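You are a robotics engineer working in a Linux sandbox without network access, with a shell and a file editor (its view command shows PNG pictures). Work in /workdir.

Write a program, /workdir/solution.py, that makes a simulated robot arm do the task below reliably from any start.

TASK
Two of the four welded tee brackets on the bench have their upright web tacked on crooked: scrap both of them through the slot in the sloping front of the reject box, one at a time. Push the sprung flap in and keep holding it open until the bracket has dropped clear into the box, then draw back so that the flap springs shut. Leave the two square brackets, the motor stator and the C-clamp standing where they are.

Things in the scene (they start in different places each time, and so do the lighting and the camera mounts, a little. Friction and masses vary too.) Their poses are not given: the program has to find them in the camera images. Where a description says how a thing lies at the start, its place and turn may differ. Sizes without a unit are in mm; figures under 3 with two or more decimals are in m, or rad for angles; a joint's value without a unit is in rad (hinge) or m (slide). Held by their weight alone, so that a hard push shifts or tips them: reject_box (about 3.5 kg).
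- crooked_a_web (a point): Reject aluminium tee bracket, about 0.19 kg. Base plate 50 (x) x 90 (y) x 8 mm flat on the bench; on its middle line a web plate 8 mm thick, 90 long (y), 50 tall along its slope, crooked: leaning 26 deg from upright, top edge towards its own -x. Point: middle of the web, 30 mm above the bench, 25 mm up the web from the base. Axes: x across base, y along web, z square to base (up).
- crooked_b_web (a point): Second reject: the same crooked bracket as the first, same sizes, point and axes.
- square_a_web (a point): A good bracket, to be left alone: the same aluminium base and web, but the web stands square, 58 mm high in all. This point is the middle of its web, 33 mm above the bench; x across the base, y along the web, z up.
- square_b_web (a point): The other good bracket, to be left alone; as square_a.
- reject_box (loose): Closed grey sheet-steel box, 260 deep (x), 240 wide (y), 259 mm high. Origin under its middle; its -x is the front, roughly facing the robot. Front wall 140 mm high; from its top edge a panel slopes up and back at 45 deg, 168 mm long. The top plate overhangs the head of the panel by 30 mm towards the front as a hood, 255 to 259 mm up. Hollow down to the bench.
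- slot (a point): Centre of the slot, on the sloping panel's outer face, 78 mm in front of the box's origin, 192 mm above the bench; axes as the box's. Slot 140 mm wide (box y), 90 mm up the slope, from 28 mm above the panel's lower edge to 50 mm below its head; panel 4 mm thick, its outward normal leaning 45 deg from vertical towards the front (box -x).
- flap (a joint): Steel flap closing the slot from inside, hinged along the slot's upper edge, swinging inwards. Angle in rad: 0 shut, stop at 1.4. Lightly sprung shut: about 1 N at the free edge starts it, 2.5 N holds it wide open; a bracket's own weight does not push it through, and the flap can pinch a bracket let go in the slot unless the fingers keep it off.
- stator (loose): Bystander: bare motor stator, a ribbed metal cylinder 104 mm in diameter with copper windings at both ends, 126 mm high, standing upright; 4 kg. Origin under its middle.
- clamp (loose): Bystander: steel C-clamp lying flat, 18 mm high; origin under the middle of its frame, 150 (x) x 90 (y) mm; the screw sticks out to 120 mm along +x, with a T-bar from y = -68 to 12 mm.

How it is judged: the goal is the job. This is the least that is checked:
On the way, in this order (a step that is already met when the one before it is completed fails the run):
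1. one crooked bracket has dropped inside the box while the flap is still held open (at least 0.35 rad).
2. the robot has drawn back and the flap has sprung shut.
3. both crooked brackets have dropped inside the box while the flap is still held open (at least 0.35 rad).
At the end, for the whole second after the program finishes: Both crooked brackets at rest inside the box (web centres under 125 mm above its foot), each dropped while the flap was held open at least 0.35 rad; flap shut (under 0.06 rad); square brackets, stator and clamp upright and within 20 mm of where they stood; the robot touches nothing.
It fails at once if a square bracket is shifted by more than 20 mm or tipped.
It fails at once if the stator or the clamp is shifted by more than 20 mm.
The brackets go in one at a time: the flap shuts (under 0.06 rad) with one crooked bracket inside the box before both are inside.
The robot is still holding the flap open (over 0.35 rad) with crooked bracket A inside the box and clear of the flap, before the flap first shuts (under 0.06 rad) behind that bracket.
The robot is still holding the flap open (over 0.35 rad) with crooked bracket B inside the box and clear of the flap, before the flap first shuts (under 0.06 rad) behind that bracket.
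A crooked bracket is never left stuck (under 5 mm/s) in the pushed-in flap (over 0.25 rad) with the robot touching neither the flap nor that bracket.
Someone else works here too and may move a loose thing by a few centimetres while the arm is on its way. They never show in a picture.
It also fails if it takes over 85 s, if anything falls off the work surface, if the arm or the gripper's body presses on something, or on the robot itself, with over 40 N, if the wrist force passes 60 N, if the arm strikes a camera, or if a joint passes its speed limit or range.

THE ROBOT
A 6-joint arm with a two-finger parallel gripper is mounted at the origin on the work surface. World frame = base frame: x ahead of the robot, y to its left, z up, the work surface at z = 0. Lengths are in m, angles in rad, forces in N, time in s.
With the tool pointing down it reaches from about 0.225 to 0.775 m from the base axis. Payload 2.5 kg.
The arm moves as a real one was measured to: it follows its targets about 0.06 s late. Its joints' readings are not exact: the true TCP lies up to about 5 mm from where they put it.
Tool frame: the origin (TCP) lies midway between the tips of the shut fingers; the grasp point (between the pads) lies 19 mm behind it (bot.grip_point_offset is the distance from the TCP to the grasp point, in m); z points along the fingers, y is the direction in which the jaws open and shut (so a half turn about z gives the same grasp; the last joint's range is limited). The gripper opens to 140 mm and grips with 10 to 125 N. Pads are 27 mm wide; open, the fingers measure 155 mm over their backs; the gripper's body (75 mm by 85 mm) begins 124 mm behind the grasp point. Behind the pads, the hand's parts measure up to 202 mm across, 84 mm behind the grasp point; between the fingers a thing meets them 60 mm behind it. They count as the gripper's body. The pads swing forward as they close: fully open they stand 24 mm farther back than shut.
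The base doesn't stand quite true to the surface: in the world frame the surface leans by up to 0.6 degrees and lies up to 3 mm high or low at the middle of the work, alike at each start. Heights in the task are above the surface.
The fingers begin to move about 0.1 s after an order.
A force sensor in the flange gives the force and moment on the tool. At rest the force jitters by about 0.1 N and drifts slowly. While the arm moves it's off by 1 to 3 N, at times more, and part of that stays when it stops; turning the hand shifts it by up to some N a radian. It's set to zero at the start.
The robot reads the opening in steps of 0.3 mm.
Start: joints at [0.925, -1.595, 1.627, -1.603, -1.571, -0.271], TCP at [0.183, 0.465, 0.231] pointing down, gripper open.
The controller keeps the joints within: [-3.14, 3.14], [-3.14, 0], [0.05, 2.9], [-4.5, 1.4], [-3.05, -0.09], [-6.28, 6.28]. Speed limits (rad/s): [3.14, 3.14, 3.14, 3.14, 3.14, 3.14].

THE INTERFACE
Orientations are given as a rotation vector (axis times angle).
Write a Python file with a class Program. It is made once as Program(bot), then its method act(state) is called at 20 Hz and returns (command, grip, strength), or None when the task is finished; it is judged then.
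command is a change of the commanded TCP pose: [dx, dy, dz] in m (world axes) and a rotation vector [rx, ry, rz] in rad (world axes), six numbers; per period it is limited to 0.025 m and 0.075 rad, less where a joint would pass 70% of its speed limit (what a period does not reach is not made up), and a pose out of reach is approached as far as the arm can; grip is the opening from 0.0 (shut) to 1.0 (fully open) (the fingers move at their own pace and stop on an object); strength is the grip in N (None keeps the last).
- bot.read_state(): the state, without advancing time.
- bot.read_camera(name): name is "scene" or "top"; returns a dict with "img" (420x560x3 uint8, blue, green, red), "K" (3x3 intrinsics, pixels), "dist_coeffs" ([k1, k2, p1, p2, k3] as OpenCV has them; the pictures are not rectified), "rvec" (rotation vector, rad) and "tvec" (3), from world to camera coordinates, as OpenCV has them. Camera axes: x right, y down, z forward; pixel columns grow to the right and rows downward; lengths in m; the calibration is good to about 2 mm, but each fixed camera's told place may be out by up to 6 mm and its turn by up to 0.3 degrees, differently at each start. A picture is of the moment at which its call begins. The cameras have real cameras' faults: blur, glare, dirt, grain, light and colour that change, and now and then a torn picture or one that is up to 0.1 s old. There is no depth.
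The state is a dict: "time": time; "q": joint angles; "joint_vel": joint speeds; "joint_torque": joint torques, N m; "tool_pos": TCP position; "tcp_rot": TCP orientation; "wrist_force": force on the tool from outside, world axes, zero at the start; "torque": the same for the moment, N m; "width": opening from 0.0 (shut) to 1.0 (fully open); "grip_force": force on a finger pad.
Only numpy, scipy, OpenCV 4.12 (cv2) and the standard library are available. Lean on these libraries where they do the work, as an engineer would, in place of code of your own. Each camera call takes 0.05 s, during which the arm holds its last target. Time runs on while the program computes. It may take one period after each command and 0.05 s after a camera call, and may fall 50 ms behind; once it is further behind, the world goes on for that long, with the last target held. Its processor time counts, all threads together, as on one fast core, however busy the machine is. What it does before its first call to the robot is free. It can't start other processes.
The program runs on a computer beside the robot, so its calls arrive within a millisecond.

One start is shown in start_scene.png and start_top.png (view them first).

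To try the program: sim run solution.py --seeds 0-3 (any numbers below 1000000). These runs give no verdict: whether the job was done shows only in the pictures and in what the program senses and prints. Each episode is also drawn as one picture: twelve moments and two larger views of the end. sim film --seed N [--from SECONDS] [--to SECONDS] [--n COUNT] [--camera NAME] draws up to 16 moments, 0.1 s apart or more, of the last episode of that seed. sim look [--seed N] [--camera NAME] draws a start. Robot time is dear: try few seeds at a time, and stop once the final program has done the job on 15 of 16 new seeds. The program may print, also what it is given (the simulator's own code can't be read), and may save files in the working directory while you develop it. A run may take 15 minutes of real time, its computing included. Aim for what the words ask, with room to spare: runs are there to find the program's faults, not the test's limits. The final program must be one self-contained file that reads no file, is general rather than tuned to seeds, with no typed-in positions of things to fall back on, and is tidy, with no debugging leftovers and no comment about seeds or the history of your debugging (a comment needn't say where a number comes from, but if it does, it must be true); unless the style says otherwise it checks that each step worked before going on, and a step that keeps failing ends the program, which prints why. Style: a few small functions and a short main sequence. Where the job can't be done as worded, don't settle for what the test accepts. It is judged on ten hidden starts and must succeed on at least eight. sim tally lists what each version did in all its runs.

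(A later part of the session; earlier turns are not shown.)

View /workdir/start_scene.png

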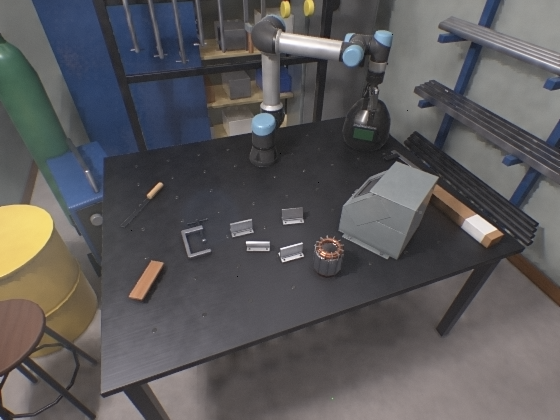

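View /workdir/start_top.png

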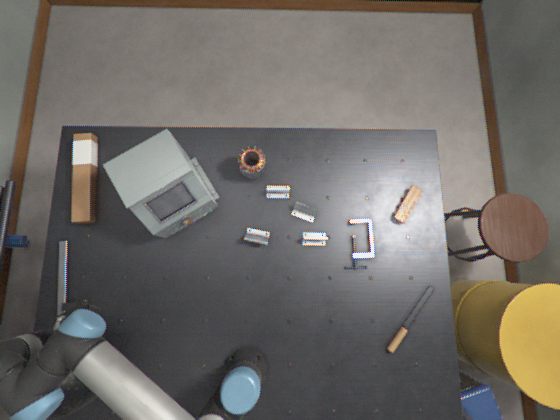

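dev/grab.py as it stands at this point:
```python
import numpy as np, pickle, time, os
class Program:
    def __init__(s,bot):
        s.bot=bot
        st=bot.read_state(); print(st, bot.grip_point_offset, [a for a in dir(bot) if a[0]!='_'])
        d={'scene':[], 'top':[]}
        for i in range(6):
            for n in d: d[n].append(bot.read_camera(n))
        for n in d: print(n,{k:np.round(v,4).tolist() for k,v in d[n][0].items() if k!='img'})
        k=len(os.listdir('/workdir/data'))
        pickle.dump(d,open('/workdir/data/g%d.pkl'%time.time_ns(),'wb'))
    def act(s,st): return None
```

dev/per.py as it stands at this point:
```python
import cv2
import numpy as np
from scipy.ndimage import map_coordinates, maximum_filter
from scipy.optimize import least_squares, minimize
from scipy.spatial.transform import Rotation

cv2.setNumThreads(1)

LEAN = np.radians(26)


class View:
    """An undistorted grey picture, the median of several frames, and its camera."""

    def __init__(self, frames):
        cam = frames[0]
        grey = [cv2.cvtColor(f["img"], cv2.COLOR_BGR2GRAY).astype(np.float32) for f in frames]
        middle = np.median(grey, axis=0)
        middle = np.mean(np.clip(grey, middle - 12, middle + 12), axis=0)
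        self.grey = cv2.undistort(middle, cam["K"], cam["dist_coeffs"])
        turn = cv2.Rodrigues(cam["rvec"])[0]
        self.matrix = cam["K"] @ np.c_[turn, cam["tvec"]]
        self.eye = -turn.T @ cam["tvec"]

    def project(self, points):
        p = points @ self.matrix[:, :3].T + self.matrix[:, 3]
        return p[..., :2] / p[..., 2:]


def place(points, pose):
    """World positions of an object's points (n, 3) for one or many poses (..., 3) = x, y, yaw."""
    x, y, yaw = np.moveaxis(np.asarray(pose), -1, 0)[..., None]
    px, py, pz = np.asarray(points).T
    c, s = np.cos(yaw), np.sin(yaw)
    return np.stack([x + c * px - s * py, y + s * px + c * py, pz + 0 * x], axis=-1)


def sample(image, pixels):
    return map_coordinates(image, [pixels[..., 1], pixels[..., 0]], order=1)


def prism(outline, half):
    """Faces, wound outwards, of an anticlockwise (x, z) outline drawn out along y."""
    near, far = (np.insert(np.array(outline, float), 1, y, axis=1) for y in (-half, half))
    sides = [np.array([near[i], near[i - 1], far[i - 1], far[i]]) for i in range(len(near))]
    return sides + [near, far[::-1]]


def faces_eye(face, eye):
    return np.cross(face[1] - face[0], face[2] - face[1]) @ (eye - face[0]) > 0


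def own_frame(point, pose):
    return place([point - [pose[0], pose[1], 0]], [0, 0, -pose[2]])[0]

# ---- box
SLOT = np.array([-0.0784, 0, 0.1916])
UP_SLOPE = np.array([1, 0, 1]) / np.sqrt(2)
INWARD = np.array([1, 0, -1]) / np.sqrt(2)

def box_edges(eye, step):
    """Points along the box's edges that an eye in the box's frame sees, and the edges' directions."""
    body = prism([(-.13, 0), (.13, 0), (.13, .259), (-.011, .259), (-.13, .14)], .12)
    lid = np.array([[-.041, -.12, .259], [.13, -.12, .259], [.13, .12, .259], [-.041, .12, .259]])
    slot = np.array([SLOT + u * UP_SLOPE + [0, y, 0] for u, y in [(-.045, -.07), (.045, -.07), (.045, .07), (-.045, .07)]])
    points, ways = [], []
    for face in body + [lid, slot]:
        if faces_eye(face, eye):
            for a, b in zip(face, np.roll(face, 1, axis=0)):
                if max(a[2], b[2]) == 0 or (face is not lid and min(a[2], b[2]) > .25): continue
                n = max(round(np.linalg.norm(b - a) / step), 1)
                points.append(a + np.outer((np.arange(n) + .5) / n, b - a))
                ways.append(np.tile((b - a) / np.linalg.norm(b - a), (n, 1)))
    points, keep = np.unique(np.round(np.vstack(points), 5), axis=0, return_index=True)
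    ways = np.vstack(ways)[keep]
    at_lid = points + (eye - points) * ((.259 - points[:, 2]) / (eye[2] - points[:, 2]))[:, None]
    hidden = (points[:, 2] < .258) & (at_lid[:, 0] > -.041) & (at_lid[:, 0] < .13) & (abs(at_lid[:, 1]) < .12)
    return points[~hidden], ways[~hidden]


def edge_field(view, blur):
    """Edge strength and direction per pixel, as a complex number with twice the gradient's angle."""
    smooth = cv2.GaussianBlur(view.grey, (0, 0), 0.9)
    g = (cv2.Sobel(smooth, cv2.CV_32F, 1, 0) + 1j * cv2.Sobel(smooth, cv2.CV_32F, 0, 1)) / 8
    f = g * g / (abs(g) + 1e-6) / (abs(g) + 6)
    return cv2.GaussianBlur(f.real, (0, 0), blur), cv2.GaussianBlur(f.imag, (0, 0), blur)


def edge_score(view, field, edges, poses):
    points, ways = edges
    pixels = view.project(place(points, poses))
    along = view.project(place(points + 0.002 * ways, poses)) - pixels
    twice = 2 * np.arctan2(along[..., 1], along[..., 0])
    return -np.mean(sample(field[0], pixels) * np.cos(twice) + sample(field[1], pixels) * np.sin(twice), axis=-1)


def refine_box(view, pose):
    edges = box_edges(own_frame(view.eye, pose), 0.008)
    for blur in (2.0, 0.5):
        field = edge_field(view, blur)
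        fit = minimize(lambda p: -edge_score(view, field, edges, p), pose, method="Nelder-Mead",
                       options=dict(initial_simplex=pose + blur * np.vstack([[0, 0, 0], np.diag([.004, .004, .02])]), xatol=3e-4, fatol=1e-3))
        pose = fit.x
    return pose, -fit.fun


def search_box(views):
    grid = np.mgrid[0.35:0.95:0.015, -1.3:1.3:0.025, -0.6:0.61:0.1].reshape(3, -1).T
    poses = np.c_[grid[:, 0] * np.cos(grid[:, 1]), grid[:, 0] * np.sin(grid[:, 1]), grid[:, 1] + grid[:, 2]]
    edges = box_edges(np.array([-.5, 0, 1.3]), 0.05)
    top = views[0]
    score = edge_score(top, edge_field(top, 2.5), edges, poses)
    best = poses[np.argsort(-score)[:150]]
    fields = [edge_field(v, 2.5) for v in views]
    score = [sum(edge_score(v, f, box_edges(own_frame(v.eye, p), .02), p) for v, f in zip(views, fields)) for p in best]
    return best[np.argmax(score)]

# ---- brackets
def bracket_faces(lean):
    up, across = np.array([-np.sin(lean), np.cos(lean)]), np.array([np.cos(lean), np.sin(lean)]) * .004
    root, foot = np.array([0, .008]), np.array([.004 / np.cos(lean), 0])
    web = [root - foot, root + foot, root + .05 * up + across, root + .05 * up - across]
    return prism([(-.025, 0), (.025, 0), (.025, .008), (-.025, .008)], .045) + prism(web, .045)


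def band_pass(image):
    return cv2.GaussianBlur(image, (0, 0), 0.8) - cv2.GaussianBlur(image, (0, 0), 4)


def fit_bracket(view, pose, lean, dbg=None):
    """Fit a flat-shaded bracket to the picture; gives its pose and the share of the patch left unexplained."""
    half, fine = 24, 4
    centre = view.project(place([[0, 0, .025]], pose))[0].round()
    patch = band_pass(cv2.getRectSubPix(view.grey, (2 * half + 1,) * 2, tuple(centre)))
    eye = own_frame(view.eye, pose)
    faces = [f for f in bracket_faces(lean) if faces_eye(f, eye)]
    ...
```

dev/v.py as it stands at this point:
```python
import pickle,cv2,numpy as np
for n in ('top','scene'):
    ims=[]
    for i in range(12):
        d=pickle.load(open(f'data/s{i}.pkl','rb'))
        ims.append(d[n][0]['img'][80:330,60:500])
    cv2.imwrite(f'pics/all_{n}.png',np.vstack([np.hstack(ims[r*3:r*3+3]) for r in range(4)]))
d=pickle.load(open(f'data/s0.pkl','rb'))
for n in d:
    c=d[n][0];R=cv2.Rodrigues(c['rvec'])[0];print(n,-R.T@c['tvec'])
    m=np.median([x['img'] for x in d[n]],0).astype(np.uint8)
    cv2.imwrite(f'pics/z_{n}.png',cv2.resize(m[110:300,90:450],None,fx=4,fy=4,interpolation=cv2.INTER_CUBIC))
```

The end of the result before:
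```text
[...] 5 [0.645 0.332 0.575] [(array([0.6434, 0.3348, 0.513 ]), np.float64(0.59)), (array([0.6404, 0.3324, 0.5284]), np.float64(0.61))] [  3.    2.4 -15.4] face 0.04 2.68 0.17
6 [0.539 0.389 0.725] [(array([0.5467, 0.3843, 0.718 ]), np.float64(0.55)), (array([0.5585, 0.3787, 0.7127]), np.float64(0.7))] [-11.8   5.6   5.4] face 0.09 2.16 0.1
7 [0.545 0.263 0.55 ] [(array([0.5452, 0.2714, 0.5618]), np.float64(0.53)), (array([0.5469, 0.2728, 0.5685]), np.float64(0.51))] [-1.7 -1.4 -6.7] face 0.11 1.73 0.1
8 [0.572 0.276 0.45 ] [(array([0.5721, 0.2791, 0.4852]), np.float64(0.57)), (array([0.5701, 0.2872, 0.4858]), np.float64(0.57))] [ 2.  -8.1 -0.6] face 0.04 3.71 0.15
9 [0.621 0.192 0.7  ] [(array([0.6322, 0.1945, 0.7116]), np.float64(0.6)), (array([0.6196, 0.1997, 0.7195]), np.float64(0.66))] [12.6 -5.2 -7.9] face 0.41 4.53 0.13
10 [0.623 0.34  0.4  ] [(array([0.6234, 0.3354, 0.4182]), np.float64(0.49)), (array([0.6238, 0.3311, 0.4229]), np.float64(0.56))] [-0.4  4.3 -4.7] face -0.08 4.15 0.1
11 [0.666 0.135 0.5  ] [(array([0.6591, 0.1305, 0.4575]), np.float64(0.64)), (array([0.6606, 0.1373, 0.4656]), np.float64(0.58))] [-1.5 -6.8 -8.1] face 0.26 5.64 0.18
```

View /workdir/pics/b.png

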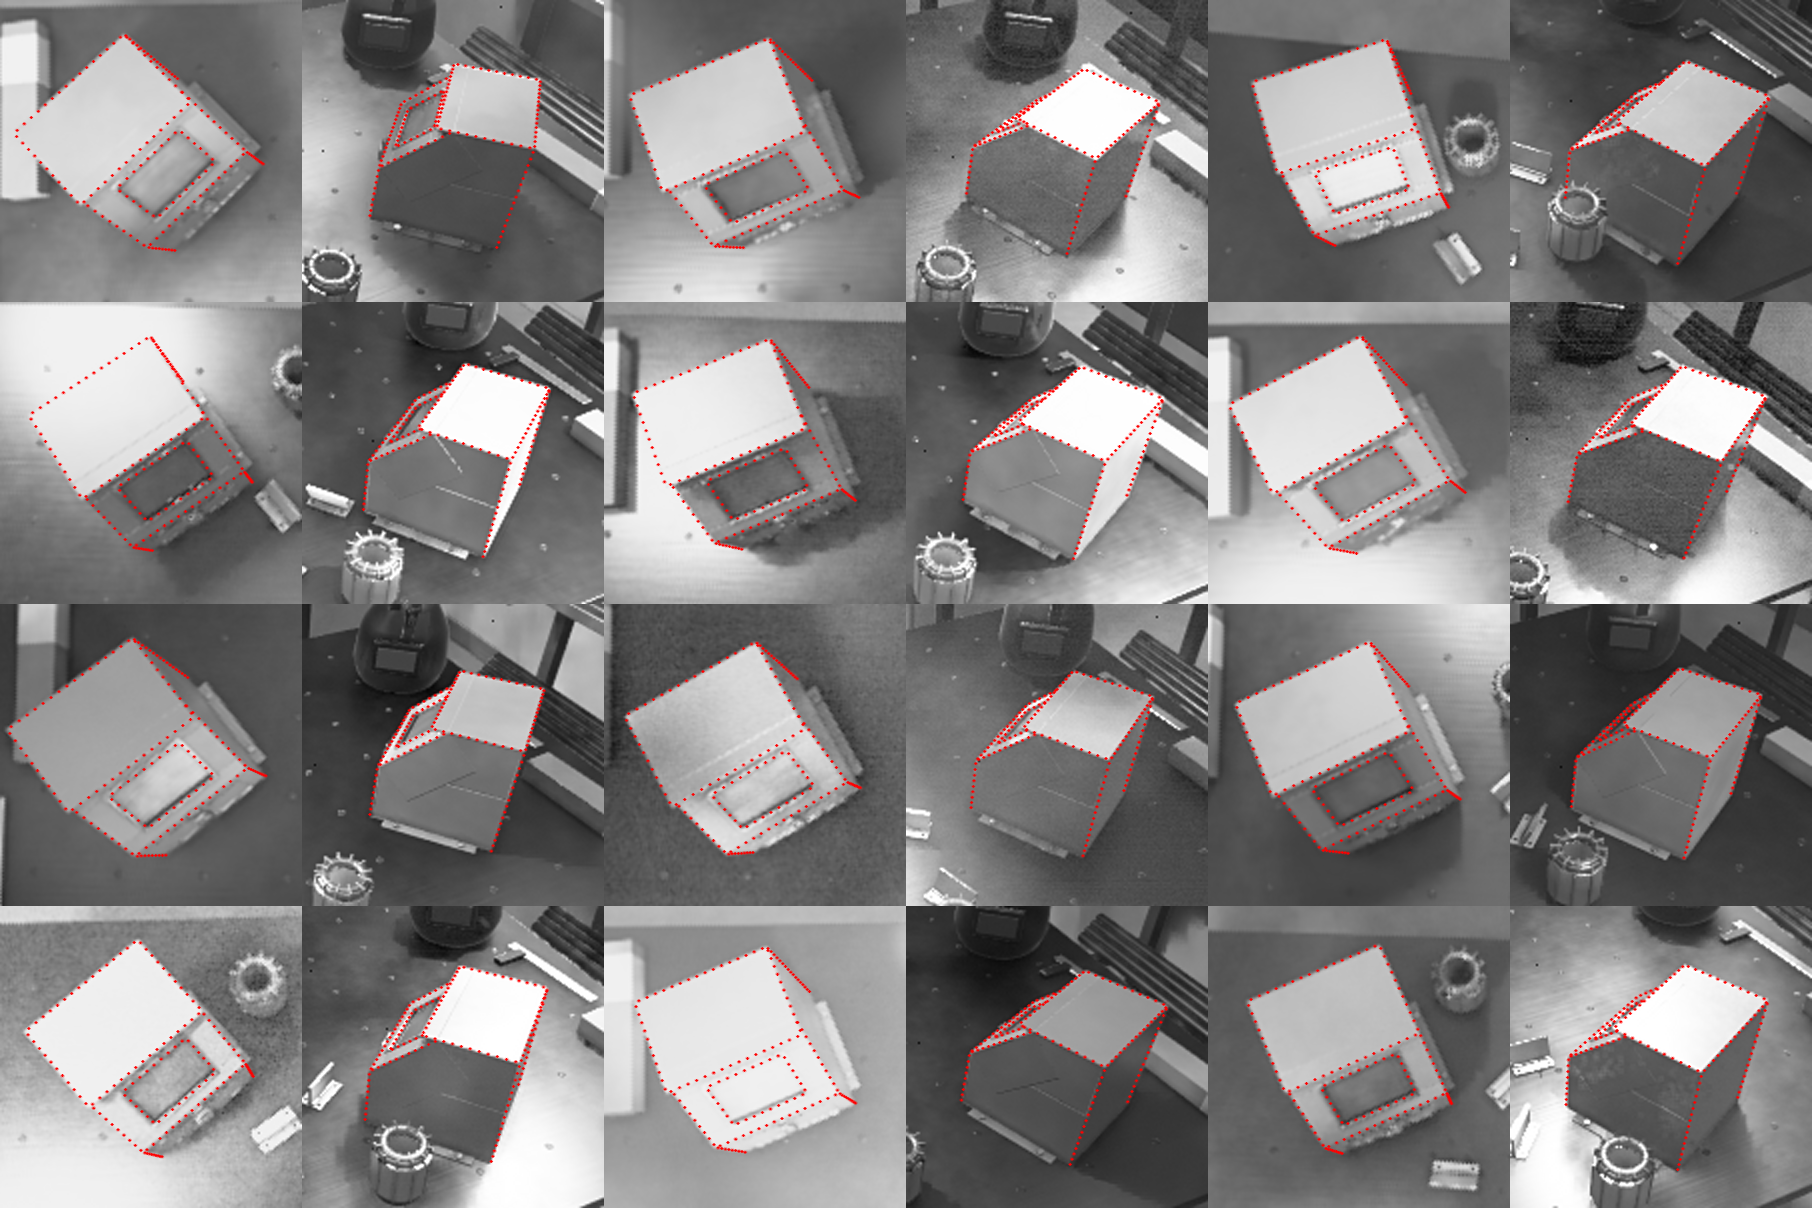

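```bash
cd /workdir; python3 - <<'E'
s=open('dev/per.py').read()
s=s[:s.index('def fit_bracket')]+'''
def shading_misfit(view, pose, lean):
    """A function of pose: what a flat-shaded bracket leaves unexplained in the patch round `pose`."""
    half, fine = 22, 4
    size = 2 * half + 1
    centre = view.project(place([[0, 0, .025]], pose))[0].round()
    eye = own_frame(view.eye, pose)
    corners = np.vstack([f for f in bracket_faces(lean) if faces_eye(f, eye)])
    near = np.zeros((size, size), np.uint8)
    hull = view.project(place(np.vstack([f for a in (-LEAN, 0, LEAN) for f in bracket_faces(a)]), pose)) - centre + half
    cv2.fillConvexPoly(near, cv2.convexHull(hull.round().astype(np.int32)), 1)
    near = cv2.dilate(near, cv2.getStructuringElement(cv2.MORPH_ELLIPSE, (11, 11))) > 0
    patch = band_pass(cv2.getRectSubPix(view.grey, (size, size), tuple(centre)))[near]
    patch /= np.linalg.norm(patch) + 1e-6

    def misfit(pose):
        quads = ((view.project(place(corners, pose)) - centre + half + .5) * fine - .5).reshape(-1, 4, 2)
        labels = np.zeros((size * fine, size * fine), np.uint8)
        for i, quad in enumerate(quads):
            cv2.fillConvexPoly(labels, (quad * 16).round().astype(np.int32), i + 1, shift=4)
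        layers = np.dstack([cv2.resize((labels == i + 1).astype(np.float32), (size, size), interpolation=cv2.INTER_AREA)
                            for i in range(len(quads))])
        layers = band_pass(layers)[near]
        shades = np.linalg.solve(layers.T @ layers + 0.05 * np.eye(len(quads)), layers.T @ patch)
        return patch - layers @ shades
    return misfit


def fit_bracket(view, pose, lean, start=None):
    misfit = shading_misfit(view, pose, lean)
    start = pose if start is None else start
    steps = np.diag([.001, .001, .03])
    fit = least_squares(lambda p: misfit(p), start, lambda p: np.array([misfit(p + d) - misfit(p - d) for d in steps]).T / (2 * steps.diagonal()),
                        x_scale=steps.diagonal(), method="lm", ftol=3e-3, max_nfev=8)
    return fit.x, 2 * fit.cost


def bracket_candidates(top, box, count):
    cell = 0.004
    grid = np.moveaxis(np.mgrid[0.1:0.85:cell, -0.8:0.8:cell, 0.015:0.016], 0, -1)[:, :, 0]
    plan = sample(top.grey, top.project(grid))
    x, y = np.mgrid[-18:19, -18:19] * cell
    yaws = np.arange(0, np.pi, np.pi / 18)
    scores = []
    for yaw in yaws:
        u, v = x * np.cos(yaw) + y * np.sin(yaw), y * np.cos(yaw) - x * np.sin(yaw)
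        sides = []
        for across, along, at, reach in ((u, v, .026, .04), (-u, v, .026, .04), (v, u, .046, .022), (-v, u, .046, .022)):
            kernel = (at - across) * np.exp(-.5 * ((at - across) / .006) ** 2) * (abs(along) < reach)
            kernel = kernel.clip(0) / kernel.clip(0).sum() - kernel.clip(None, 0) / kernel.clip(None, 0).sum()
            contrast = cv2.filter2D(plan, -1, kernel)
            sides.append(contrast / (abs(contrast) + 12))
        scores.append(np.mean(sides, axis=0) + .5 * np.min(sides, axis=0))
    score, yaw = np.max(scores, axis=0), yaws[np.argmax(scores, axis=0)]
    shadow = np.zeros(top.grey.shape, np.uint8)
    cv2.fillConvexPoly(shadow, cv2.convexHull(top.project(place(np.vstack(BOX_BODY), box)).astype(np.int32)), 1)
    free = (sample(shadow, top.project(grid)) == 0) & (np.hypot(grid[..., 0], grid[..., 1]) < .82)
    score[~free] = -1
    peaks = (score == maximum_filter(score, 21)) & free
    order = np.argsort(-score[peaks])[:count]
    return np.c_[grid[peaks][:, :2], yaw[peaks]][order], score[peaks][order]

BOX_BODY = prism([(-.13, 0), (.13, 0), (.13, .259), (-.011, .259), (-.13, .14)], .12)
'''
open('dev/per.py','w').write(s)
E
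cat > dev/tk.py <<'E'
import sys,pickle,time,os; sys.path.insert(0,'dev')
from per import *
np.set_printoptions(suppress=True,linewidth=200)
for i in range(12):
    d=pickle.load(open(f'data/s{i}.pkl','rb'))
    vs=[View(d[n]) for n in ('top','scene')]
    p=search_box(vs); r=[refine_box(v,p)[0] for v in vs]
    t=time.time()
    c,sc=bracket_candidates(vs[0],r[0],7)
    print(i,time.time()-t,'boxdiff',((r[1]-r[0])*1000).round())
    for q,s in zip(c,sc):
        t=time.time()
        ft=[fit_bracket(vs[0],q,a) for a in (-LEAN,0,LEAN)]
        fs=[]
        q2=q+np.r_[(r[1]-r[0])[:2],0]
        fs=[fit_bracket(vs[1],q2,a,f[0]+np.r_[(r[1]-r[0])[:2],0]) for a,f in zip((-LEAN,0,LEAN),ft)]
        a=np.array([f[1] for f in ft]);b=np.array([f[1] for f in fs]);k=np.argmin(a*b)
        print('  ',q.round(3),round(s,2),a.round(2),b.round(2),k-1,((fs[k][0]-ft[k][0])*1000).round(),round(time.time()-t,2))
E
OMP_NUM_THREADS=1 python3 dev/tk.py
```

```text
0 1.7046136856079102 boxdiff [ 5. -8.  0.]
   [ 0.584 -0.14   0.175] 1.29 [0.21 0.09 0.17] [0.56 0.28 0.72] 0 [ 14. -10.  28.] 0.22
   [ 0.628 -0.312  2.094] 1.29 [0.14 0.07 0.18] [0.79 0.28 0.64] 0 [ 11. -13.  -8.] 0.14
   [ 0.456 -0.18   2.094] 1.26 [0.17 0.16 0.33] [0.09 0.14 0.33] -1 [14. -8.  2.] 0.28
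   [ 0.46  -0.052  1.92 ] 1.23 [0.13 0.21 0.21] [0.11 0.22 0.62] -1 [ 11.  -7. -16.] 0.24
   [ 0.1   -0.568  1.571] 1.18 [0.91 0.68 0.97] [0.48 0.24 0.54] 0 [  -6.  -11. -242.] 0.18
   [0.144 0.652 2.618] 1.12 [0.58 0.75 0.82] [0.98 0.98 0.98] -1 [ 8. -7. 25.] 0.17
   [ 0.768 -0.02   0.349] 1.06 [0.65 0.64 0.66] [0.9  0.81 0.91] 0 [  -3.    3. -292.] 0.28
1 1.4990155696868896 boxdiff [-20.  11. -13.]
   [ 0.66  -0.14   2.094] 1.29 [0.35 0.11 0.2 ] [0.65 0.36 0.64] 0 [-23.   7.  -2.] 0.18
   [ 0.596 -0.296  2.094] 1.29 [0.12 0.14 0.09] [0.31 0.57 0.58] -1 [-19.   5. -12.] 0.19
   [ 0.48  -0.184  1.745] 1.28 [0.08 0.17 0.14] [0.26 0.52 0.58] -1 [-21.   8. -18.] 0.16
   [ 0.468 -0.06   2.618] 1.26 [0.19 0.23 0.28] [0.34 0.2  0.64] 0 [-25.   7.  14.] 0.15
   [0.152 0.688 0.   ] 1.15 [0.77 0.84 0.87] [0.95 0.96 0.85] -1 [-18.  17. -42.] 0.15
   [ 0.1   -0.572  1.571] 1.14 [0.86 0.69 0.93] [0.67 0.38 0.7 ] 0 [  -2.    8. -183.] 0.2
   [ 0.388 -0.392  0.349] 1.13 [0.81 0.86 0.72] [0.29 0.65 0.66] -1 [ -17.   11. -414.] 0.17
2 1.5915374755859375 boxdiff [-7.  7. 20.]
   [ 0.68  -0.144  2.443] 1.32 [0.06 0.11 0.21] [0.12 0.22 0.38] -1 [ -2.   4. -14.] 0.21
   [ 0.436 -0.256  2.793] 1.32 [0.21 0.12 0.17] [0.61 0.27 0.43] 0 [  1.   1. -18.] 0.17
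   [ 0.652 -0.3    0.175] 1.31 [0.19 0.09 0.25] [0.39 0.14 0.53] 0 [ 3.  1. 12.] 0.17
   [0.512 0.008 2.269] 1.28 [0.06 0.22 0.24] [0.11 0.14 0.22] -1 [-4.  3. -4.] 0.12
   [0.148 0.636 2.618] 1.18 [0.65 0.63 0.77] [0.97 0.92 0.87] 0 [  7.   2. 374.] 0.18
   [ 0.38  -0.392  0.175] 1.1 [0.82 0.84 0.39] [0.45 0.51 0.5 ] 1 [ -8.   1. -41.] 0.16
   [ 0.72  -0.004  0.175] 1.06 [0.67 0.64 0.65] [0.92 0.93 0.97] 0 [  -1.   11. -224.] 0.16
3 1.4370026588439941 boxdiff [-0.  1. -1.]
   [ 0.648 -0.18   2.094] 1.32 [0.27 0.11 0.22] [0.52 0.41 0.7 ] 0 [ 5.  1. -1.] 0.14
   [ 0.632 -0.296  1.745] 1.3 [0.25 0.1  0.15] [0.48 0.22 0.46] 0 [  5.   1. -13.] 0.15
   [ 0.524 -0.208  2.618] 1.3 [0.1  0.14 0.21] [0.18 0.25 0.61] -1 [  4.   2. -32.] 0.12
   [ 0.528 -0.02   2.269] 1.27 [0.21 0.19 0.12] [0.84 0.36 0.07] 1 [-0.  1.  7.] 0.14
   [ 0.1   -0.58   1.571] 1.25 [0.83 0.66 0.92] [0.25 0.25 0.36] 0 [ -11.   -2. -239.] 0.2
   [0.148 0.652 0.524] 1.14 [0.79 0.8  0.82] [0.95 0.92 0.91] 0 [  -8.   12. -229.] 0.16
   [ 0.424 -0.472  0.873] 1.05 [0.77 0.83 0.84] [0.41 0.56 0.92] -1 [  -0.    2. -351.] 0.16
4 1.4032208919525146 boxdiff [-11.   2.   8.]
   [ 0.496 -0.032  2.094] 1.3 [0.18 0.18 0.26] [0.23 0.09 0.55] 0 [-12.   7. -11.] 0.13
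   [ 0.548 -0.256  1.571] 1.27 [0.37 0.24 0.21] [0.71 0.62 0.11] 1 [-3.  8. 81.] 0.12
   [ 0.588 -0.368  0.698] 1.26 [0.35 0.14 0.32] [0.5  0.12 0.28] 0 [-3.  2. 19.] 0.14
   [0.16  0.644 0.349] 1.2 [0.84 0.95 0.9 ] [0.92 0.9  0.93] -1 [-23.  -3.  -7.] 0.15
   [ 0.636 -0.108  0.   ] 1.19 [0.08 0.25 0.3 ] [0.11 0.34 0.85] -1 [-9.  4. 10.] 0.12
   [ 0.112 -0.572  1.396] 1.13 [0.55 0.71 0.17] [0.25 0.19 0.16] 1 [-12.   6. -80.] 0.16
   [ 0.376 -0.44   0.524] 1.1 [0.81 0.88 0.87] [0.34 0.91 0.78] -1 [ -10.   13. -488.] 0.13
5 1.3546502590179443 boxdiff [-3. -2. 15.]
   [ 0.496 -0.204  1.571] 1.32 [0.21 0.11 0.17] [0.42 0.17 0.43] 0 [ 2. -4. -4.] 0.16
   [ 0.436 -0.02   1.222] 1.3 [0.12 0.17 0.2 ] [0.51 0.17 0.46] 0 [-0. -6.  3.] 0.13
   [ 0.612 -0.18   0.524] 1.27 [0.07 0.18 0.19] [0.22 0.46 0.84] -1 [ 2. -4.  5.] 0.13
   [ 0.568 -0.404  1.92 ] 1.26 [0.27 0.21 0.08] [0.88 0.54 0.34] 1 [ 3. -3. 20.] 0.14
   [ 0.1   -0.576  1.571] 1.17 [0.9  0.73 0.96] [0.31 0.64 0.55] -1 [ -11.    1. -393.] 0.17
   [ 0.796 -0.068  0.   ] 1.1 [0.75 0.65 0.71] [0.96 0.95 0.97] 0 [  0.  -4. -79.] 0.11
   [ 0.332 -0.432  0.349] 1.08 [0.8  0.86 0.74] [0.31 0.69 0.68] -1 [  -3.    3. -448.] 0.14
6 1.4172992706298828 boxdiff [12. -6. -5.]
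   [ 0.596 -0.148  2.793] 1.34 [0.04 0.06 0.12] [0.13 0.44 0.49] -1 [12. -2.  8.] 0.09
   [ 0.728 -0.236  0.   ] 1.34 [0.14 0.08 0.16] [0.61 0.16 0.32] 0 [11.  1. -8.] 0.15
   [ 0.444 -0.224  0.698] 1.34 [0.1  0.12 0.18] [0.17 0.44 0.91] -1 [14.  0. -0.] 0.14
   [ 0.572 -0.292  0.   ] 1.34 [0.15 0.07 0.22] [0.71 0.19 0.23] 0 [14.  0. -8.] 0.15
   [ 0.388 -0.424  0.349] 1.15 [0.74 0.74 0.41] [0.28 0.79 0.66] -1 [  10.    6. -379.] 0.19
   [ 0.512 -0.452  2.443] 1.08 [0.88 0.84 0.87] [0.66 0.71 0.84] -1 [ 16.   8. 436.] 0.16
   [0.748 0.004 0.   ] 1.06 [0.71 0.71 0.76] [0.94 0.85 0.93] 0 [  19.   -3. -234.] 0.15
7 1.449861764907837 boxdiff [2. 1. 7.]
   [ 0.496 -0.048  2.443] 1.32 [0.17 0.1  0.19] [0.44 0.19 0.5 ] 0 [  5.  -0. -21.] 0.15
   [ 0.412 -0.22   0.873] 1.31 [0.16 0.11 0.17] [0.44 0.34 0.72] 0 [12. -0. 21.] 0.15
   [ 0.712 -0.064  1.92 ] 1.31 [0.07 0.15 0.28] [0.8  0.87 0.88] -1 [  1.   1. -12.] 0.13
   [ 0.536 -0.268  1.396] 1.26 [0.24 0.21 0.1 ] [0.64 0.49 0.43] 1 [  6.  -1. -10.] 0.17
   [ 0.1   -0.584  1.571] 1.22 [0.87 0.71 0.97] [0.41 0.18 0.61] 0 [ -14.   -2. -263.] 0.2
   [ 0.392 -0.392  0.349] 1.13 [0.78 0.81 0.53] [0.43 0.57 0.56] 1 [  -1.    4. -187.] 0.2
   [ 0.812 -0.112  0.   ] 1.11 [0.68 0.66 0.75] [0.89 0.86 0.94] 0 [   3.    7. -145.] 0.19
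8 1.567516565322876 boxdiff [-2.  8.  1.]
   [ 0.544 -0.3    1.396] 1.29 [0.27 0.2  0.07] [0.64 0.52 0.34] 1 [-0.  3. -5.] 0.15
   [ 0.636 -0.164  1.222] 1.29 [0.27 0.23 0.32] [0.79 0.18 0.59] 0 [-2.  5. 11.] 0.13
   [ 0.668 -0.304  0.524] 1.27 [0.28 0.21 0.24] [0.73 0.17 0.36] 0 [-2.  3. -5.] 0.13
   [ 0.1   -0.576  1.571] 1.21 [0.83 0.68 0.96] [0.68 0.68 0.85] 0 [-16.  13.  81.] 0.14
   [ 0.544 -0.004  0.698] 1.17 [0.09 0.35 0.41] [0.1  0.36 0.47] -1 [ -2.   5. -11.] 0.14
   [0.164 0.672 0.349] 1.09 [0.85 0.8  0.71] [0.53 0.64 0.79] -1 [  26.  -24. -100.] 0.18
   [ 0.404 -0.412  0.349] 1.07 [0.81 0.85 0.62] [0.28 0.68 0.71] -1 [  -4.   13. -399.] 0.17
9 1.4549064636230469 boxdiff [-13.   5.   8.]
   [ 0.528 -0.196  0.175] 1.31 [0.12 0.11 0.05] [0.4  0.23 0.12] 1 [-7. -0. -2.] 0.15
   [ 0.42  -0.28   0.698] 1.3 [0.16 0.07 0.16] [0.49 0.14 0.29] 0 [-6. -1. 29.] 0.14
   [ 0.5   -0.028  0.524] 1.28 [0.14 0.11 0.11] [0.38 0.13 0.37] 0 [-10.  -1.  32.] 0.1
   [ 0.68  -0.184  1.222] 1.27 [0.12 0.19 0.28] [0.08 0.63 0.73] -1 [-7.  2. -2.] 0.11
   [ 0.1   -0.572  1.571] 1.15 [0.87 0.67 0.94] [0.31 0.36 0.57] 0 [ -23.    0. -141.] 0.19
   [0.772 0.    0.175] 1.09 [0.72 0.67 0.73] [0.95 0.84 0.98] 0 [ -15.   24. -129.] 0.15
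   [ 0.38  -0.404  0.349] 1.03 [0.47 0.74 0.46] [0.34 0.78 0.65] -1 [-23.  -4. -41.] 0.19
10 1.4021613597869873 boxdiff [ 0. -4.  5.]
   [ 0.652 -0.324  0.   ] 1.2 [0.15 0.11 0.23] [0.54 0.2  0.58] 0 [ 4. -4.  2.] 0.14
   [ 0.448 -0.048  0.873] 1.16 [0.2  0.17 0.19] [0.45 0.18 0.44] 0 [ 4. -5. 22.] 0.1
   [ 0.528 -0.208  0.   ] 1.15 [0.24 0.12 0.12] [0.22 0.16 0.14] 1 [  2.  -6. -10.] 0.13
   [ 0.712 -0.092  1.047] 0.93 [0.81 0.74 0.77] [0.97 0.95 0.92] 0 [-7.  2. 65.] 0.14
   [ 0.7   -0.044  2.618] 0.93 [0.8  0.75 0.75] [0.93 0.93 0.94] 0 [  -2.   -4. -112.] 0.12
   [0.152 0.664 0.175] 0.93 [0.9  0.84 0.84] [0.93 0.9  0.9 ] 1 [  -1.   10. -254.] 0.13
   [0.26  0.7   1.047] 0.92 [0.95 0.87 0.91] [0.89 0.79 0.8 ] 0 [-8. -2. 51.] 0.1
11 1.4926471710205078 boxdiff [1. 7. 8.]
   [ 0.636 -0.156  0.698] 1.3 [0.2  0.11 0.23] [0.32 0.15 0.68] 0 [ 8.  5. 34.] 0.15
   [ 0.624 -0.268  1.745] 1.29 [0.26 0.1  0.26] [0.72 0.24 0.43] 0 [  8.   2. -15.] 0.14
   [ 0.452 -0.048  2.967] 1.29 [0.12 0.1  0.17] [0.26 0.27 0.42] 0 [ 3.  2. 32.] 0.14
   [ 0.38  -0.312  1.396] 1.23 [0.12 0.22 0.11] [0.56 0.41 0.18] 1 [9. 3. 5.] 0.11
   [ 0.1   -0.576  1.571] 1.18 [0.87 0.67 0.98] [0.34 0.3  0.42] 0 [ -12.    2. -192.] 0.18
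   [0.136 0.66  0.   ] 1.13 [0.85 0.84 0.61] [0.87 0.97 0.97] 1 [  2.  11. -83.] 0.17
   [0.236 0.7   2.269] 1.02 [0.82 0.77 0.83] [0.81 0.74 0.66] 1 [  17.   -2. -440.] 0.17
```

```bash
cd /workdir; cat > dev/tm.py <<'E'
import sys,pickle,time,os; sys.path.insert(0,'dev')
from per import *
acc={}
B={}
for i in range(12):
    d=pickle.load(open(f'data/s{i}.pkl','rb'))
    vs=[View(d[n]) for n in ('top','scene')]
    p=search_box(vs); r=[refine_box(v,p)[0] for v in vs]; B[i]=r
    c,sc=bracket_candidates(vs[0],r[0],7)
    for q in c:
        ft=[fit_bracket(vs[0],q,a) for a in (-LEAN,0,LEAN)]
        fs=[fit_bracket(vs[1],q+np.r_[(r[1]-r[0])[:2],0],a,f[0]+np.r_[(r[1]-r[0])[:2],0]) for a,f in zip((-LEAN,0,LEAN),ft)]
        a=np.array([f[1] for f in ft]);b=np.array([f[1] for f in fs]);k=np.argmin(a*b)
        if a[k]>.15 or b[k]>.3: continue
        for j,(v,f) in enumerate(zip(vs,(ft,fs))):
            P=f[k][0].copy()
            if k==0 or (k==1 and own_frame(v.eye,P)[0]<0): P[2]+=np.pi
            if j==1 and own_frame(v.eye,P)[0]<0: continue
            g=np.moveaxis(np.mgrid[-.04:.04:.00025,-.06:.06:.00025,.008:.009:1],0,-1)[:,:,0]
            im=sample(v.grey,v.project(place(g.reshape(-1,3),P))).reshape(g.shape[:2])
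            acc.setdefault((k==1,j),[]).append((im-im.mean())/im.std())
pickle.dump(B,open('data/box.pk','wb'))
o=[cv2.normalize(np.mean(acc[k],0),None,0,255,32) for k in sorted(acc)]
cv2.imwrite('pics/m.png',np.vstack([np.hstack(o[:2]),np.hstack(o[2:])]))
E
OMP_NUM_THREADS=1 python3 dev/tm.py
```

View /workdir/pics/m.png

```text
[ WARN:0@86.890] global loadsave.cpp:1063 imwrite_ Unsupported depth image for selected encoder is fallbacked to CV_8U.
```

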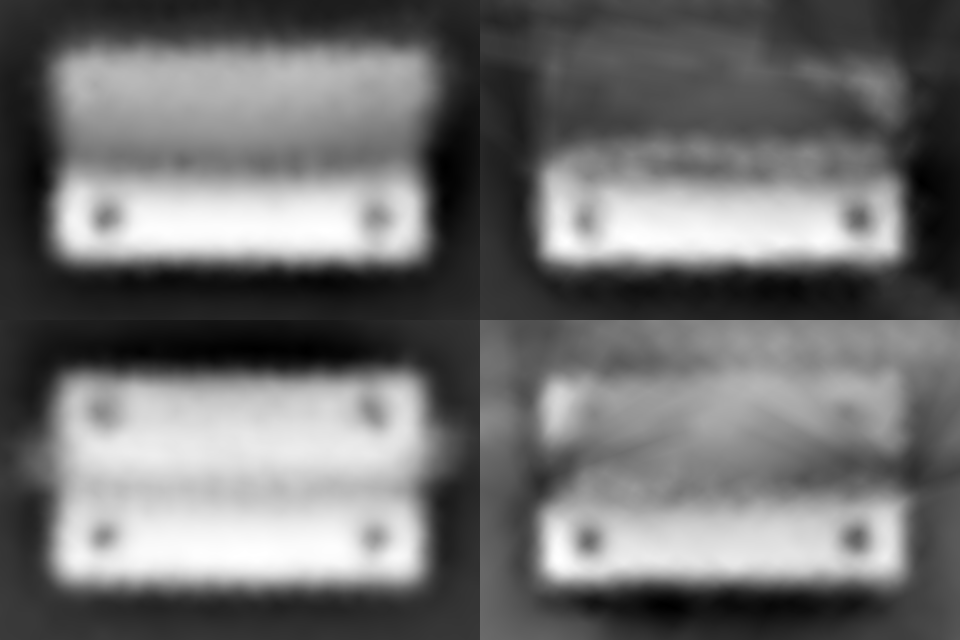

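```bash
cd /workdir; sim run dev/grab.py --seeds 12-39 >/dev/null; i=12; for f in $(ls data/g*.pkl); do mv $f data/s$i.pkl; i=$((i+1)); done
python3 - <<'E'
s=open('dev/per.py').read()
s=s[:s.index('def search_box')]+'''
def search_box(views):
    radius, bearing, turn = np.mgrid[0.4:0.92:0.02, -1.2:1.2:0.03, -0.6:0.61:0.12].reshape(3, -1)
    poses = np.c_[radius * np.cos(bearing), radius * np.sin(bearing), bearing + turn]
    fields = [edge_field(v, 3) for v in views]
    score = edge_score(views[0], fields[0], box_edges(np.array([-.5, 0, 1.3]), 0.06), poses)
    best = poses[np.argsort(-score)[:100]]
    score = [sum(edge_score(v, f, box_edges(own_frame(v.eye, p), .02), p) for v, f in zip(views, fields)) for p in best]
    return best[np.argmax(score)]

BOX_BODY = prism([(-.13, 0), (.13, 0), (.13, .259), (-.011, .259), (-.13, .14)], .12)

def bracket_faces(lean):
    """The bracket's faces in drawing order, each as a list of quadrilaterals of one shade."""
    up, across = np.array([-np.sin(lean), np.cos(lean)]), np.array([np.cos(lean), np.sin(lean)]) * .004
    root, foot = np.array([0, .008]), np.array([.004 / np.cos(lean), 0])
    base = prism([(-.025, 0), (.025, 0), (.025, .008), (-.025, .008)], .045)
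    web = prism([root - foot, root + foot, root + .05 * up + across, root + .05 * up - across], .045)
    square = np.array([[-1, -1, 0], [1, -1, 0], [1, 1, 0], [-1, 1, 0]])
    holes = [square * .003 + [x, y, .008] for x in (-.0155, .0155) for y in (-.0335, .0335)]
    welds = square * [.009, .043, 0] + [0, 0, .008]
    return [[f] for f in base] + [holes, [welds]] + [[f] for f in web]


def band_pass(image):
    return cv2.GaussianBlur(image, (0, 0), 0.8) - cv2.GaussianBlur(image, (0, 0), 3)


def shading_misfit(view, pose, lean):
    """A function of pose: what a flat-shaded bracket leaves unexplained in the patch round `pose`."""
    half, fine = 22, 4
    size = 2 * half + 1
    centre = view.project(place([[0, 0, .025]], pose))[0].round()
    eye = own_frame(view.eye, pose)
    faces = [f for f in bracket_faces(lean) if faces_eye(f[0], eye)]
    corners = np.vstack([quad for face in faces for quad in face])
    shades = [i + 1 for i, face in enumerate(faces) for _ in face]
    near = np.zeros((size, size), np.uint8)
    hull = view.project(place(np.vstack(prism([(-.026, 0), (.026, 0), (.026, .055), (-.026, .055)], .045)), pose)) - centre + half
    cv2.fillConvexPoly(near, cv2.convexHull(hull.round().astype(np.int32)), 1)
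    near = cv2.dilate(near, cv2.getStructuringElement(cv2.MORPH_ELLIPSE, (7, 7))) > 0
    patch = band_pass(cv2.getRectSubPix(view.grey, (size, size), tuple(centre)))[near]
    patch /= np.linalg.norm(patch) + 1e-6
    one_hot = np.eye(len(faces) + 1, dtype=np.float32)[:, 1:]

    def misfit(pose):
        quads = ((view.project(place(corners, pose)) - centre + half + .5) * fine - .5).reshape(-1, 4, 2)
        labels = np.zeros((size * fine, size * fine), np.uint8)
        for shade, quad in zip(shades, quads):
            cv2.fillConvexPoly(labels, (quad * 16).round().astype(np.int32), shade, shift=4)
        layers = band_pass(cv2.resize(one_hot.take(labels, axis=0), (size, size), interpolation=cv2.INTER_AREA))[near]
        return patch - layers @ np.linalg.solve(layers.T @ layers + 0.05 * np.eye(len(faces)), layers.T @ patch)
    return misfit


def descend(misfit, start, steps):
    steps = np.array(steps)
    def slopes(p):
        return np.array([misfit(p + d) - misfit(p - d) for d in np.diag(steps)]).T / (2 * steps)
    fit = least_squares(misfit, start, slopes, x_scale=steps, method="lm", ftol=1e-2, max_nfev=8)
    return fit.x, 2 * fit.cost

def fit_bracket(view, pose, lean, start=None):
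    return descend(shading_misfit(view, pose, lean), pose if start is None else start, [.001, .001, .03])

def fit_both(views, pose, lean, offset, start):
    top, side = shading_misfit(views[0], pose, lean), shading_misfit(views[1], pose + offset, lean)
    def misfit(p):
        return np.r_[top(p[:3]), side(p[:3] + offset + [*p[3:], 0]), p[3:] * 40]
    p, _ = descend(misfit, np.r_[start, 0, 0], [.001, .001, .03, .001, .001])
    a, b = np.sum(top(p[:3])**2), np.sum(side(p[:3] + offset + [*p[3:], 0])**2)
    return p, a, b, np.log(a+.02) + np.log(b+.02+np.sum((p[3:] * 40)**2))

'''+s[s.index('def bracket_candidates'):s.rindex('BOX_BODY = ')].replace('+ 12','+ 6').replace('0.1:0.85:cell, -0.8:0.8:cell','0.15:0.85:cell, -0.7:0.7:cell')
open('dev/per.py','w').write(s)
E
cat > dev/tk.py <<'E'
import sys,pickle,time,os; sys.path.insert(0,'dev')
from per import *
np.set_printoptions(suppress=True,linewidth=200)
L=(-LEAN,0,LEAN)
def go(i):
    out=[]
    d=pickle.load(open(f'data/s{i}.pkl','rb'))
    vs=[View(d[n]) for n in ('top','scene')]
    t0=time.process_time()
    p=search_box(vs); rr=[refine_box(v,p) for v in vs]; r=[a for a,b in rr]
    t=time.process_time()
    c,sc=bracket_candidates(vs[0],r[0],9)
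    t1=time.process_time()
    F=[[fit_bracket(vs[0],q,a) for a in L] for q in c]
    o=np.argsort([min(x[1] for x in f) for f in F])
    t2=time.process_time()
    F4=[F[k] for k in o[:4]]
    P=[min(f,key=lambda x:x[1])[0] for f in F4]
    off=np.r_[(r[1]-r[0])[:2],0]
    ms=[[(shading_misfit(vs[1],p+off,a),x[0],x[1]) for a,x in zip(L,f)] for p,f in zip(P,F4)]
    def tot(s): return sum(min(np.log(np.sum(m(x+[*s,0])**2)*c) for m,x,c in mm) for mm in ms)
    g=off[:2]+np.mgrid[-2:3,-2:3].reshape(2,-1).T*.005
    s=min(g,key=tot); s=minimize(tot,s,method='Nelder-Mead',options=dict(initial_simplex=s+np.array([[0,0],[.003,0],[0,.003]]),xatol=5e-4,fatol=1)).x
    off2=np.r_[s,0]
    t3=time.process_time()
    ln=[];res=[]
    for p,f in zip(P,F4):
        J=[fit_both(vs,p,a,off2,x[0]) for a,x in zip(L,f)]
        cs=np.array([j[3] for j in J]);k=0 if cs[0]<cs[2] else 2
        ln.append((cs[1]-cs[k],f"   {p.round(3)} top {np.round([j[1] for j in J],2)} sc {np.round([j[2] for j in J],2)} crooked {cs[1]-cs[k]:.2f} dir {abs(cs[0]-cs[2]):.2f} {(J[np.argmin(cs)][0][3:]*1000).round(1)}"))
        res.append((J[np.argmin(cs)][0][:3],L[np.argmin(cs)]))
    pickle.dump((r,res),open(f'data/r{i}.pk','wb'))
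    ln.sort()
    out.append(f"{i} box {r[0].round(3)} {rr[0][1]:.2f} {rr[1][1]:.2f} off {(off*1000).round()} {(s*1000).round()} rank {o[:4]} mis {np.round([min(x[1] for x in F[k]) for k in o[:6]],2)} margins {np.round([l[0] for l in ln],2)} t {np.diff([t0,t,t1,t2,t3,time.process_time()]).round(1)}")
    if ln[1][0]>-.4 or ln[2][0]<.4: out+=[l[1] for l in ln]
    return '\n'.join(out)
import multiprocessing as mp
with mp.Pool(4) as p:
    for o in p.imap(go,range(40)): print(o)
E
OMP_NUM_THREADS=1 python3 dev/tk.py
```

```text
0 box [0.603 0.365 0.783] 0.54 0.47 off [ 5. -8.  0.] [ 13. -10.] rank [1 3 0 2] mis [0.05 0.08 0.09 0.13 0.67 0.87] margins [-2.2  -1.65  0.44  1.3 ] t [1.2 1.3 0.6 0.5 0.9]
1 box [0.58  0.303 0.41 ] 0.59 0.57 off [-21.  12.   0.] [-14.   2.] rank [2 0 1 3] mis [0.06 0.07 0.09 0.2  0.65 0.72] margins [-2.31 -0.56  1.99  2.17] t [1.2 1.3 0.7 0.4 1. ]
2 box [0.682 0.204 0.429] 0.63 0.54 off [-6.  6.  0.] [0. 3.] rank [0 3 2 1] mis [0.04 0.05 0.08 0.09 0.61 0.66] margins [-1.83 -1.32  1.25  1.78] t [1.1 1.4 0.8 0.4 0.9]
3 box [0.611 0.21  0.64 ] 0.35 0.68 off [1. 0. 0.] [3. 2.] rank [3 1 2 0] mis [0.07 0.08 0.09 0.1  0.35 0.78] margins [-1.92 -1.55  1.25  2.83] t [1.  1.3 0.7 0.4 0.9]
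4 box [0.641 0.32  0.436] 0.53 0.62 off [-11.   2.   0.] [-4.  3.] rank [2 1 0 3] mis [0.11 0.12 0.12 0.18 0.75 0.86] margins [-2.42 -1.25  2.43  2.44] t [1.  1.4 0.7 0.5 0.9]
5 box [0.643 0.335 0.513] 0.59 0.62 off [-3. -3.  0.] [ 1. -5.] rank [2 0 3 1] mis [0.06 0.07 0.08 0.09 0.66 0.7 ] margins [-2.3  -1.8   2.08  2.26] t [1.1 1.5 1.1 0.5 0.7]
6 box [0.547 0.384 0.718] 0.55 0.70 off [12. -6.  0.] [13.  0.] rank [0 3 2 1] mis [0.04 0.06 0.08 0.1  0.72 0.73] margins [-1.8  -1.78  1.47  1.83] t [0.7 1.5 0.9 0.5 0.9]
7 box [0.545 0.271 0.562] 0.53 0.51 off [2. 1. 0.] [6. 1.] rank [2 0 1 3] mis [0.05 0.06 0.07 0.08 0.33 0.68] margins [-1.93 -1.02  1.    1.12] t [1.  1.5 0.9 0.5 0.8]
8 box [0.572 0.279 0.486] 0.57 0.57 off [-2.  8.  0.] [-1.  4.] rank [1 3 2 0] mis [0.06 0.06 0.11 0.16 0.34 0.68] margins [-2.23 -1.94  1.78  3.13] t [0.7 1.3 0.8 0.4 0.8]
9 box [0.632 0.194 0.712] 0.60 0.65 off [-13.   5.   0.] [-8.  1.] rank [1 0 2 3] mis [0.05 0.06 0.07 0.09 0.53 0.62] margins [-1.95 -1.37  1.91  2.73] t [0.8 1.3 0.8 0.4 0.9]
10 box [0.623 0.335 0.418] 0.49 0.56 off [ 0. -4.  0.] [ 4. -5.] rank [0 2 1 6] mis [0.09 0.11 0.13 0.21 0.51 0.52] margins [-2.5  -1.41  0.23  0.47] t [0.7 1.4 1.  0.6 0.7]
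   [ 0.653 -0.323  0.088] top [0.18 0.09 0.27] sc [0.85 0.1  0.53] crooked -2.50 dir 0.09 [0.5 0.2]
   [ 0.451 -0.049  0.925] top [0.21 0.13 0.16] sc [0.48 0.12 0.48] crooked -1.41 dir 0.22 [ 0.  -0.1]
   [ 0.53  -0.209  3.026] top [0.11 0.12 0.22] sc [0.12 0.14 0.19] crooked 0.23 dir 1.02 [-0.3 -0.1]
   [ 0.394 -0.174  2.516] top [0.21 0.26 0.26] sc [0.23 0.3  0.28] crooked 0.47 dir 0.38 [0. 0.]
11 box [0.659 0.13  0.455] 0.66 0.58 off [2. 7. 0.] [7. 4.] rank [0 2 3 1] mis [0.05 0.07 0.08 0.08 0.63 0.71] margins [-2.06 -1.66  0.3   1.71] t [0.7 1.3 0.7 0.4 0.8]
   [ 0.624 -0.27   1.742] top [0.24 0.08 0.26] sc [0.48 0.13 0.39] crooked -2.06 dir 0.11 [0. 0.]
   [ 0.637 -0.152  0.816] top [0.17 0.06 0.21] sc [0.33 0.14 0.63] crooked -1.66 dir 0.81 [0.3 0.1]
   [ 0.451 -0.048  3.079] top [0.07 0.09 0.19] sc [0.22 0.24 0.32] crooked 0.30 dir 1.18 [-2.1  0.5]
   [ 0.381 -0.308  1.384] top [0.12 0.18 0.07] sc [0.59 0.41 0.16] crooked 1.71 dir 1.66 [ 1.2 -0.2]
12 box [0.61  0.158 0.74 ] 0.57 0.71 off [-1. -2.  0.] [ 3. -2.] rank [0 1 2 7] mis [0.05 0.11 0.11 0.21 0.51 0.77] margins [-1.69 -0.71  0.46  2.63] t [1.  1.3 0.7 0.4 0.8]
13 box [0.673 0.257 0.482] 0.61 0.62 off [ 7. -9.  0.] [11. -6.] rank [1 2 0 3] mis [0.03 0.06 0.08 0.11 0.51 0.52] margins [-2.17 -1.42  2.58  2.78] t [0.8 1.3 0.8 0.4 0.8]
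14 box [0.579 0.298 0.415] 0.58 0.61 off [ 1. -1.  0.] [ 6. -3.] rank [0 2 1 3] mis [0.03 0.06 0.07 0.4  0.47 0.71] margins [-2.6  -1.88  1.    1.58] t [0.8 1.3 0.8 0.4 0.7]
15 box [0.69  0.181 0.507] 0.55 0.61 off [-5. -3.  0.] [-1. -3.] rank [0 1 3 2] mis [0.03 0.06 0.09 0.14 0.57 0.73] margins [-2.45 -1.48  1.45  1.9 ] t [0.7 1.4 0.6 0.4 0.7]
16 box [0.631 0.184 0.544] 0.64 0.61 off [8. 8. 0.] [11. 10.] rank [1 2 3 0] mis [0.07 0.1  0.14 0.18 0.64 0.71] margins [-1.48 -1.47  0.97  2.51] t [1.1 1.5 0.9 0.4 0.8]
17 box [0.603 0.18  0.553] 0.69 0.61 off [10. -7.  0.] [14. -9.] rank [2 0 3 1] mis [0.06 0.07 0.09 0.09 0.64 0.68] margins [-2.45 -2.14  1.27  1.95] t [0.9 1.6 0.8 0.4 0.9]
18 box [0.55  0.281 0.422] 0.55 0.68 off [-10.  -3.   0.] [-8. -4.] rank [0 2 3 1] mis [0.04 0.06 0.06 0.13 0.67 0.72] margins [-2.54 -2.1   2.19  2.61] t [0.7 1.5 0.7 0.5 0.9]
19 box [0.585 0.231 0.447] 0.49 0.52 off [7. 1. 0.] [9. 1.] rank [1 0 2 8] mis [0.09 0.14 0.14 0.2  0.51 0.74] margins [-1.52 -0.92  0.14  1.33] t [1.1 1.6 0.8 0.4 0.9]
   [ 0.686 -0.152  0.08 ] top [0.14 0.16 0.19] sc [0.82 0.11 0.48] crooked -1.52 dir 0.23 [-0.7 -0.9]
   [ 0.673 -0.361  1.897] top [0.29 0.09 0.2 ] sc [0.51 0.29 0.39] crooked -0.92 dir 0.59 [ 1.  -1.2]
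   [ 0.578 -0.332  2.858] top [0.19 0.17 0.25] sc [0.5  0.65 0.47] crooked 0.14 dir 0.23 [-0.6  1.4]
   [ 0.538 -0.135  1.386] top [0.15 0.25 0.29] sc [0.21 0.54 0.47] crooked 1.33 dir 1.44 [1.8 1.2]
20 box [0.587 0.241 0.615] 0.58 0.58 off [ 5. -1.  0.] [7. 2.] rank [0 3 1 2] mis [0.06 0.08 0.14 0.18 0.58 0.66] margins [-1.41 -0.67  1.68  1.91] t [1.2 1.7 0.8 0.4 0.7]
21 box [0.574 0.139 0.457] 0.43 0.56 off [-11.  -5.   0.] [-6. -6.] rank [4 0 1 2] mis [0.06 0.09 0.22 0.22 0.74 0.77] margins [-1.4  -1.25  1.19  2.15] t [1.  1.4 0.6 0.4 0.7]
22 box [0.667 0.252 0.659] 0.55 0.64 off [-5.  7.  0.] [-1.  5.] rank [2 0 3 1] mis [0.08 0.12 0.13 0.14 0.63 0.71] margins [-2.22 -0.85  1.49  1.6 ] t [1.  1.5 0.8 0.4 0.7]
23 box [0.67  0.206 0.427] 0.52 0.61 off [-4.  8.  0.] [0. 7.] rank [2 0 1 3] mis [0.05 0.11 0.13 0.16 0.74 0.77] margins [-0.96 -0.87  1.59  2.48] t [0.8 1.5 0.6 0.4 0.8]
24 box [0.551 0.29  0.617] 0.52 0.65 off [  7. -11.   0.] [ 10. -11.] rank [0 2 1 3] mis [0.06 0.07 0.08 0.09 0.65 0.73] margins [-1.83 -1.09  2.29  2.31] t [1.1 1.3 0.8 0.4 0.8]
25 box [0.647 0.109 0.537] 0.54 0.61 off [ 9. -4.  0.] [ 9. -4.] rank [3 0 1 2] mis [0.06 0.07 0.11 0.12 0.3  0.49] margins [-2.44 -0.47  1.27  2.2 ] t [1.  1.7 0.8 0.4 0.8]
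26 box [0.656 0.266 0.52 ] 0.58 0.56 off [3. 4. 0.] [3. 5.] rank [2 1 3 0] mis [0.07 0.1  0.14 0.15 0.32 0.53] margins [-1.54 -1.23  2.03  2.41] t [1.3 1.7 1.  0.4 1. ]
27 box [0.606 0.124 0.683] 0.61 0.61 off [7. 3. 0.] [11.  1.] rank [3 1 2 0] mis [0.04 0.07 0.11 0.19 0.67 0.71] margins [-1.67 -1.43  1.27  2.07] t [0.8 1.4 0.6 0.5 0.7]
28 box [0.596 0.388 0.413] 0.51 0.65 off [3. 1. 0.] [4. 1.] rank [2 0 3 1] mis [0.03 0.08 0.1  0.15 0.4  0.74] margins [-1.78 -1.76  2.98  3.58] t [0.7 1.5 0.7 0.4 0.7]
29 box [0.556 0.127 0.517] 0.37 0.59 off [11. -2.  0.] [12. -5.] rank [3 0 1 2] mis [0.03 0.08 0.09 0.18 0.37 0.78] margins [-2.27 -1.51  1.38  3.24] t [0.8 1.4 0.7 0.4 0.9]
30 box [0.682 0.183 0.637] 0.63 0.71 off [11.  2.  0.] [11.  2.] rank [3 1 0 2] mis [0.03 0.07 0.13 0.21 0.43 0.63] margins [-2.22 -1.98  2.82  3.09] t [0.7 1.5 0.9 0.4 1.1]
31 box [0.6   0.318 0.595] 0.59 0.63 off [-16.  -0.   0.] [-10.  -4.] rank [1 2 0 3] mis [0.05 0.08 0.1  0.17 0.61 0.68] margins [-1.43 -1.14  1.1   1.83] t [0.9 1.4 0.7 0.4 1.1]
32 box [0.548 0.359 0.531] 0.49 0.61 off [-7. -7.  0.] [ -5. -10.] rank [1 2 3 0] mis [0.03 0.04 0.04 0.15 0.55 0.68] margins [-2.6  -1.63  2.1   2.33] t [1.  1.6 0.8 0.4 0.7]
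33 box [0.637 0.331 0.503] 0.61 0.59 off [-3.  4.  0.] [3. 0.] rank [3 0 2 1] mis [0.04 0.06 0.07 0.15 0.65 0.69] margins [-3.6  -1.34  1.35  1.99] t [1.1 1.5 0.8 0.4 0.8]
34 box [0.547 0.155 0.665] 0.55 0.65 off [-1.  3.  0.] [2. 2.] rank [2 1 0 3] mis [0.06 0.07 0.09 0.13 0.33 0.62] margins [-2.63 -1.96  1.65  2.24] t [1.1 1.4 0.8 0.4 0.7]
35 box [0.549 0.184 0.788] 0.61 0.64 off [ 1. -5.  0.] [ 3. -7.] rank [1 2 0 3] mis [0.03 0.03 0.03 0.1  0.64 0.67] margins [-2.77 -2.13  1.06  1.1 ] t [0.9 1.5 1.1 0.7 1.5]
36 box [0.534 0.183 0.547] 0.52 0.65 off [4. 6. 0.] [6. 7.] rank [2 1 3 0] mis [0.08 0.17 0.18 0.18 0.61 0.61] margins [-1.72 -1.33  1.41  1.61] t [0.8 1.4 0.8 0.6 1.1]
37 box [0.565 0.336 0.696] 0.52 0.65 off [ 9. -1.  0.] [8. 2.] rank [0 1 3 2] mis [0.05 0.07 0.07 0.11 0.78 0.81] margins [-1.71 -1.09  2.2   3.16] t [1.  1.4 0.7 0.6 0.7]
38 box [0.575 0.31  0.642] 0.58 0.63 off [ -5. -10.   0.] [ -4. -10.] rank [1 3 0 2] mis [0.05 0.06 0.1  0.16 0.46 0.69] margins [-1.97 -1.31  2.3   2.93] t [0.7 1.4 1.  0.5 0.8]
39 box [0.563 0.298 0.521] 0.60 0.62 off [10.  1.  0.] [11.  3.] rank [0 3 2 1] mis [0.09 0.09 0.14 0.26 0.32 0.7 ] margins [-1.54 -1.37  1.73  1.74] t [0.7 1.3 0.8 0.4 0.9]
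```

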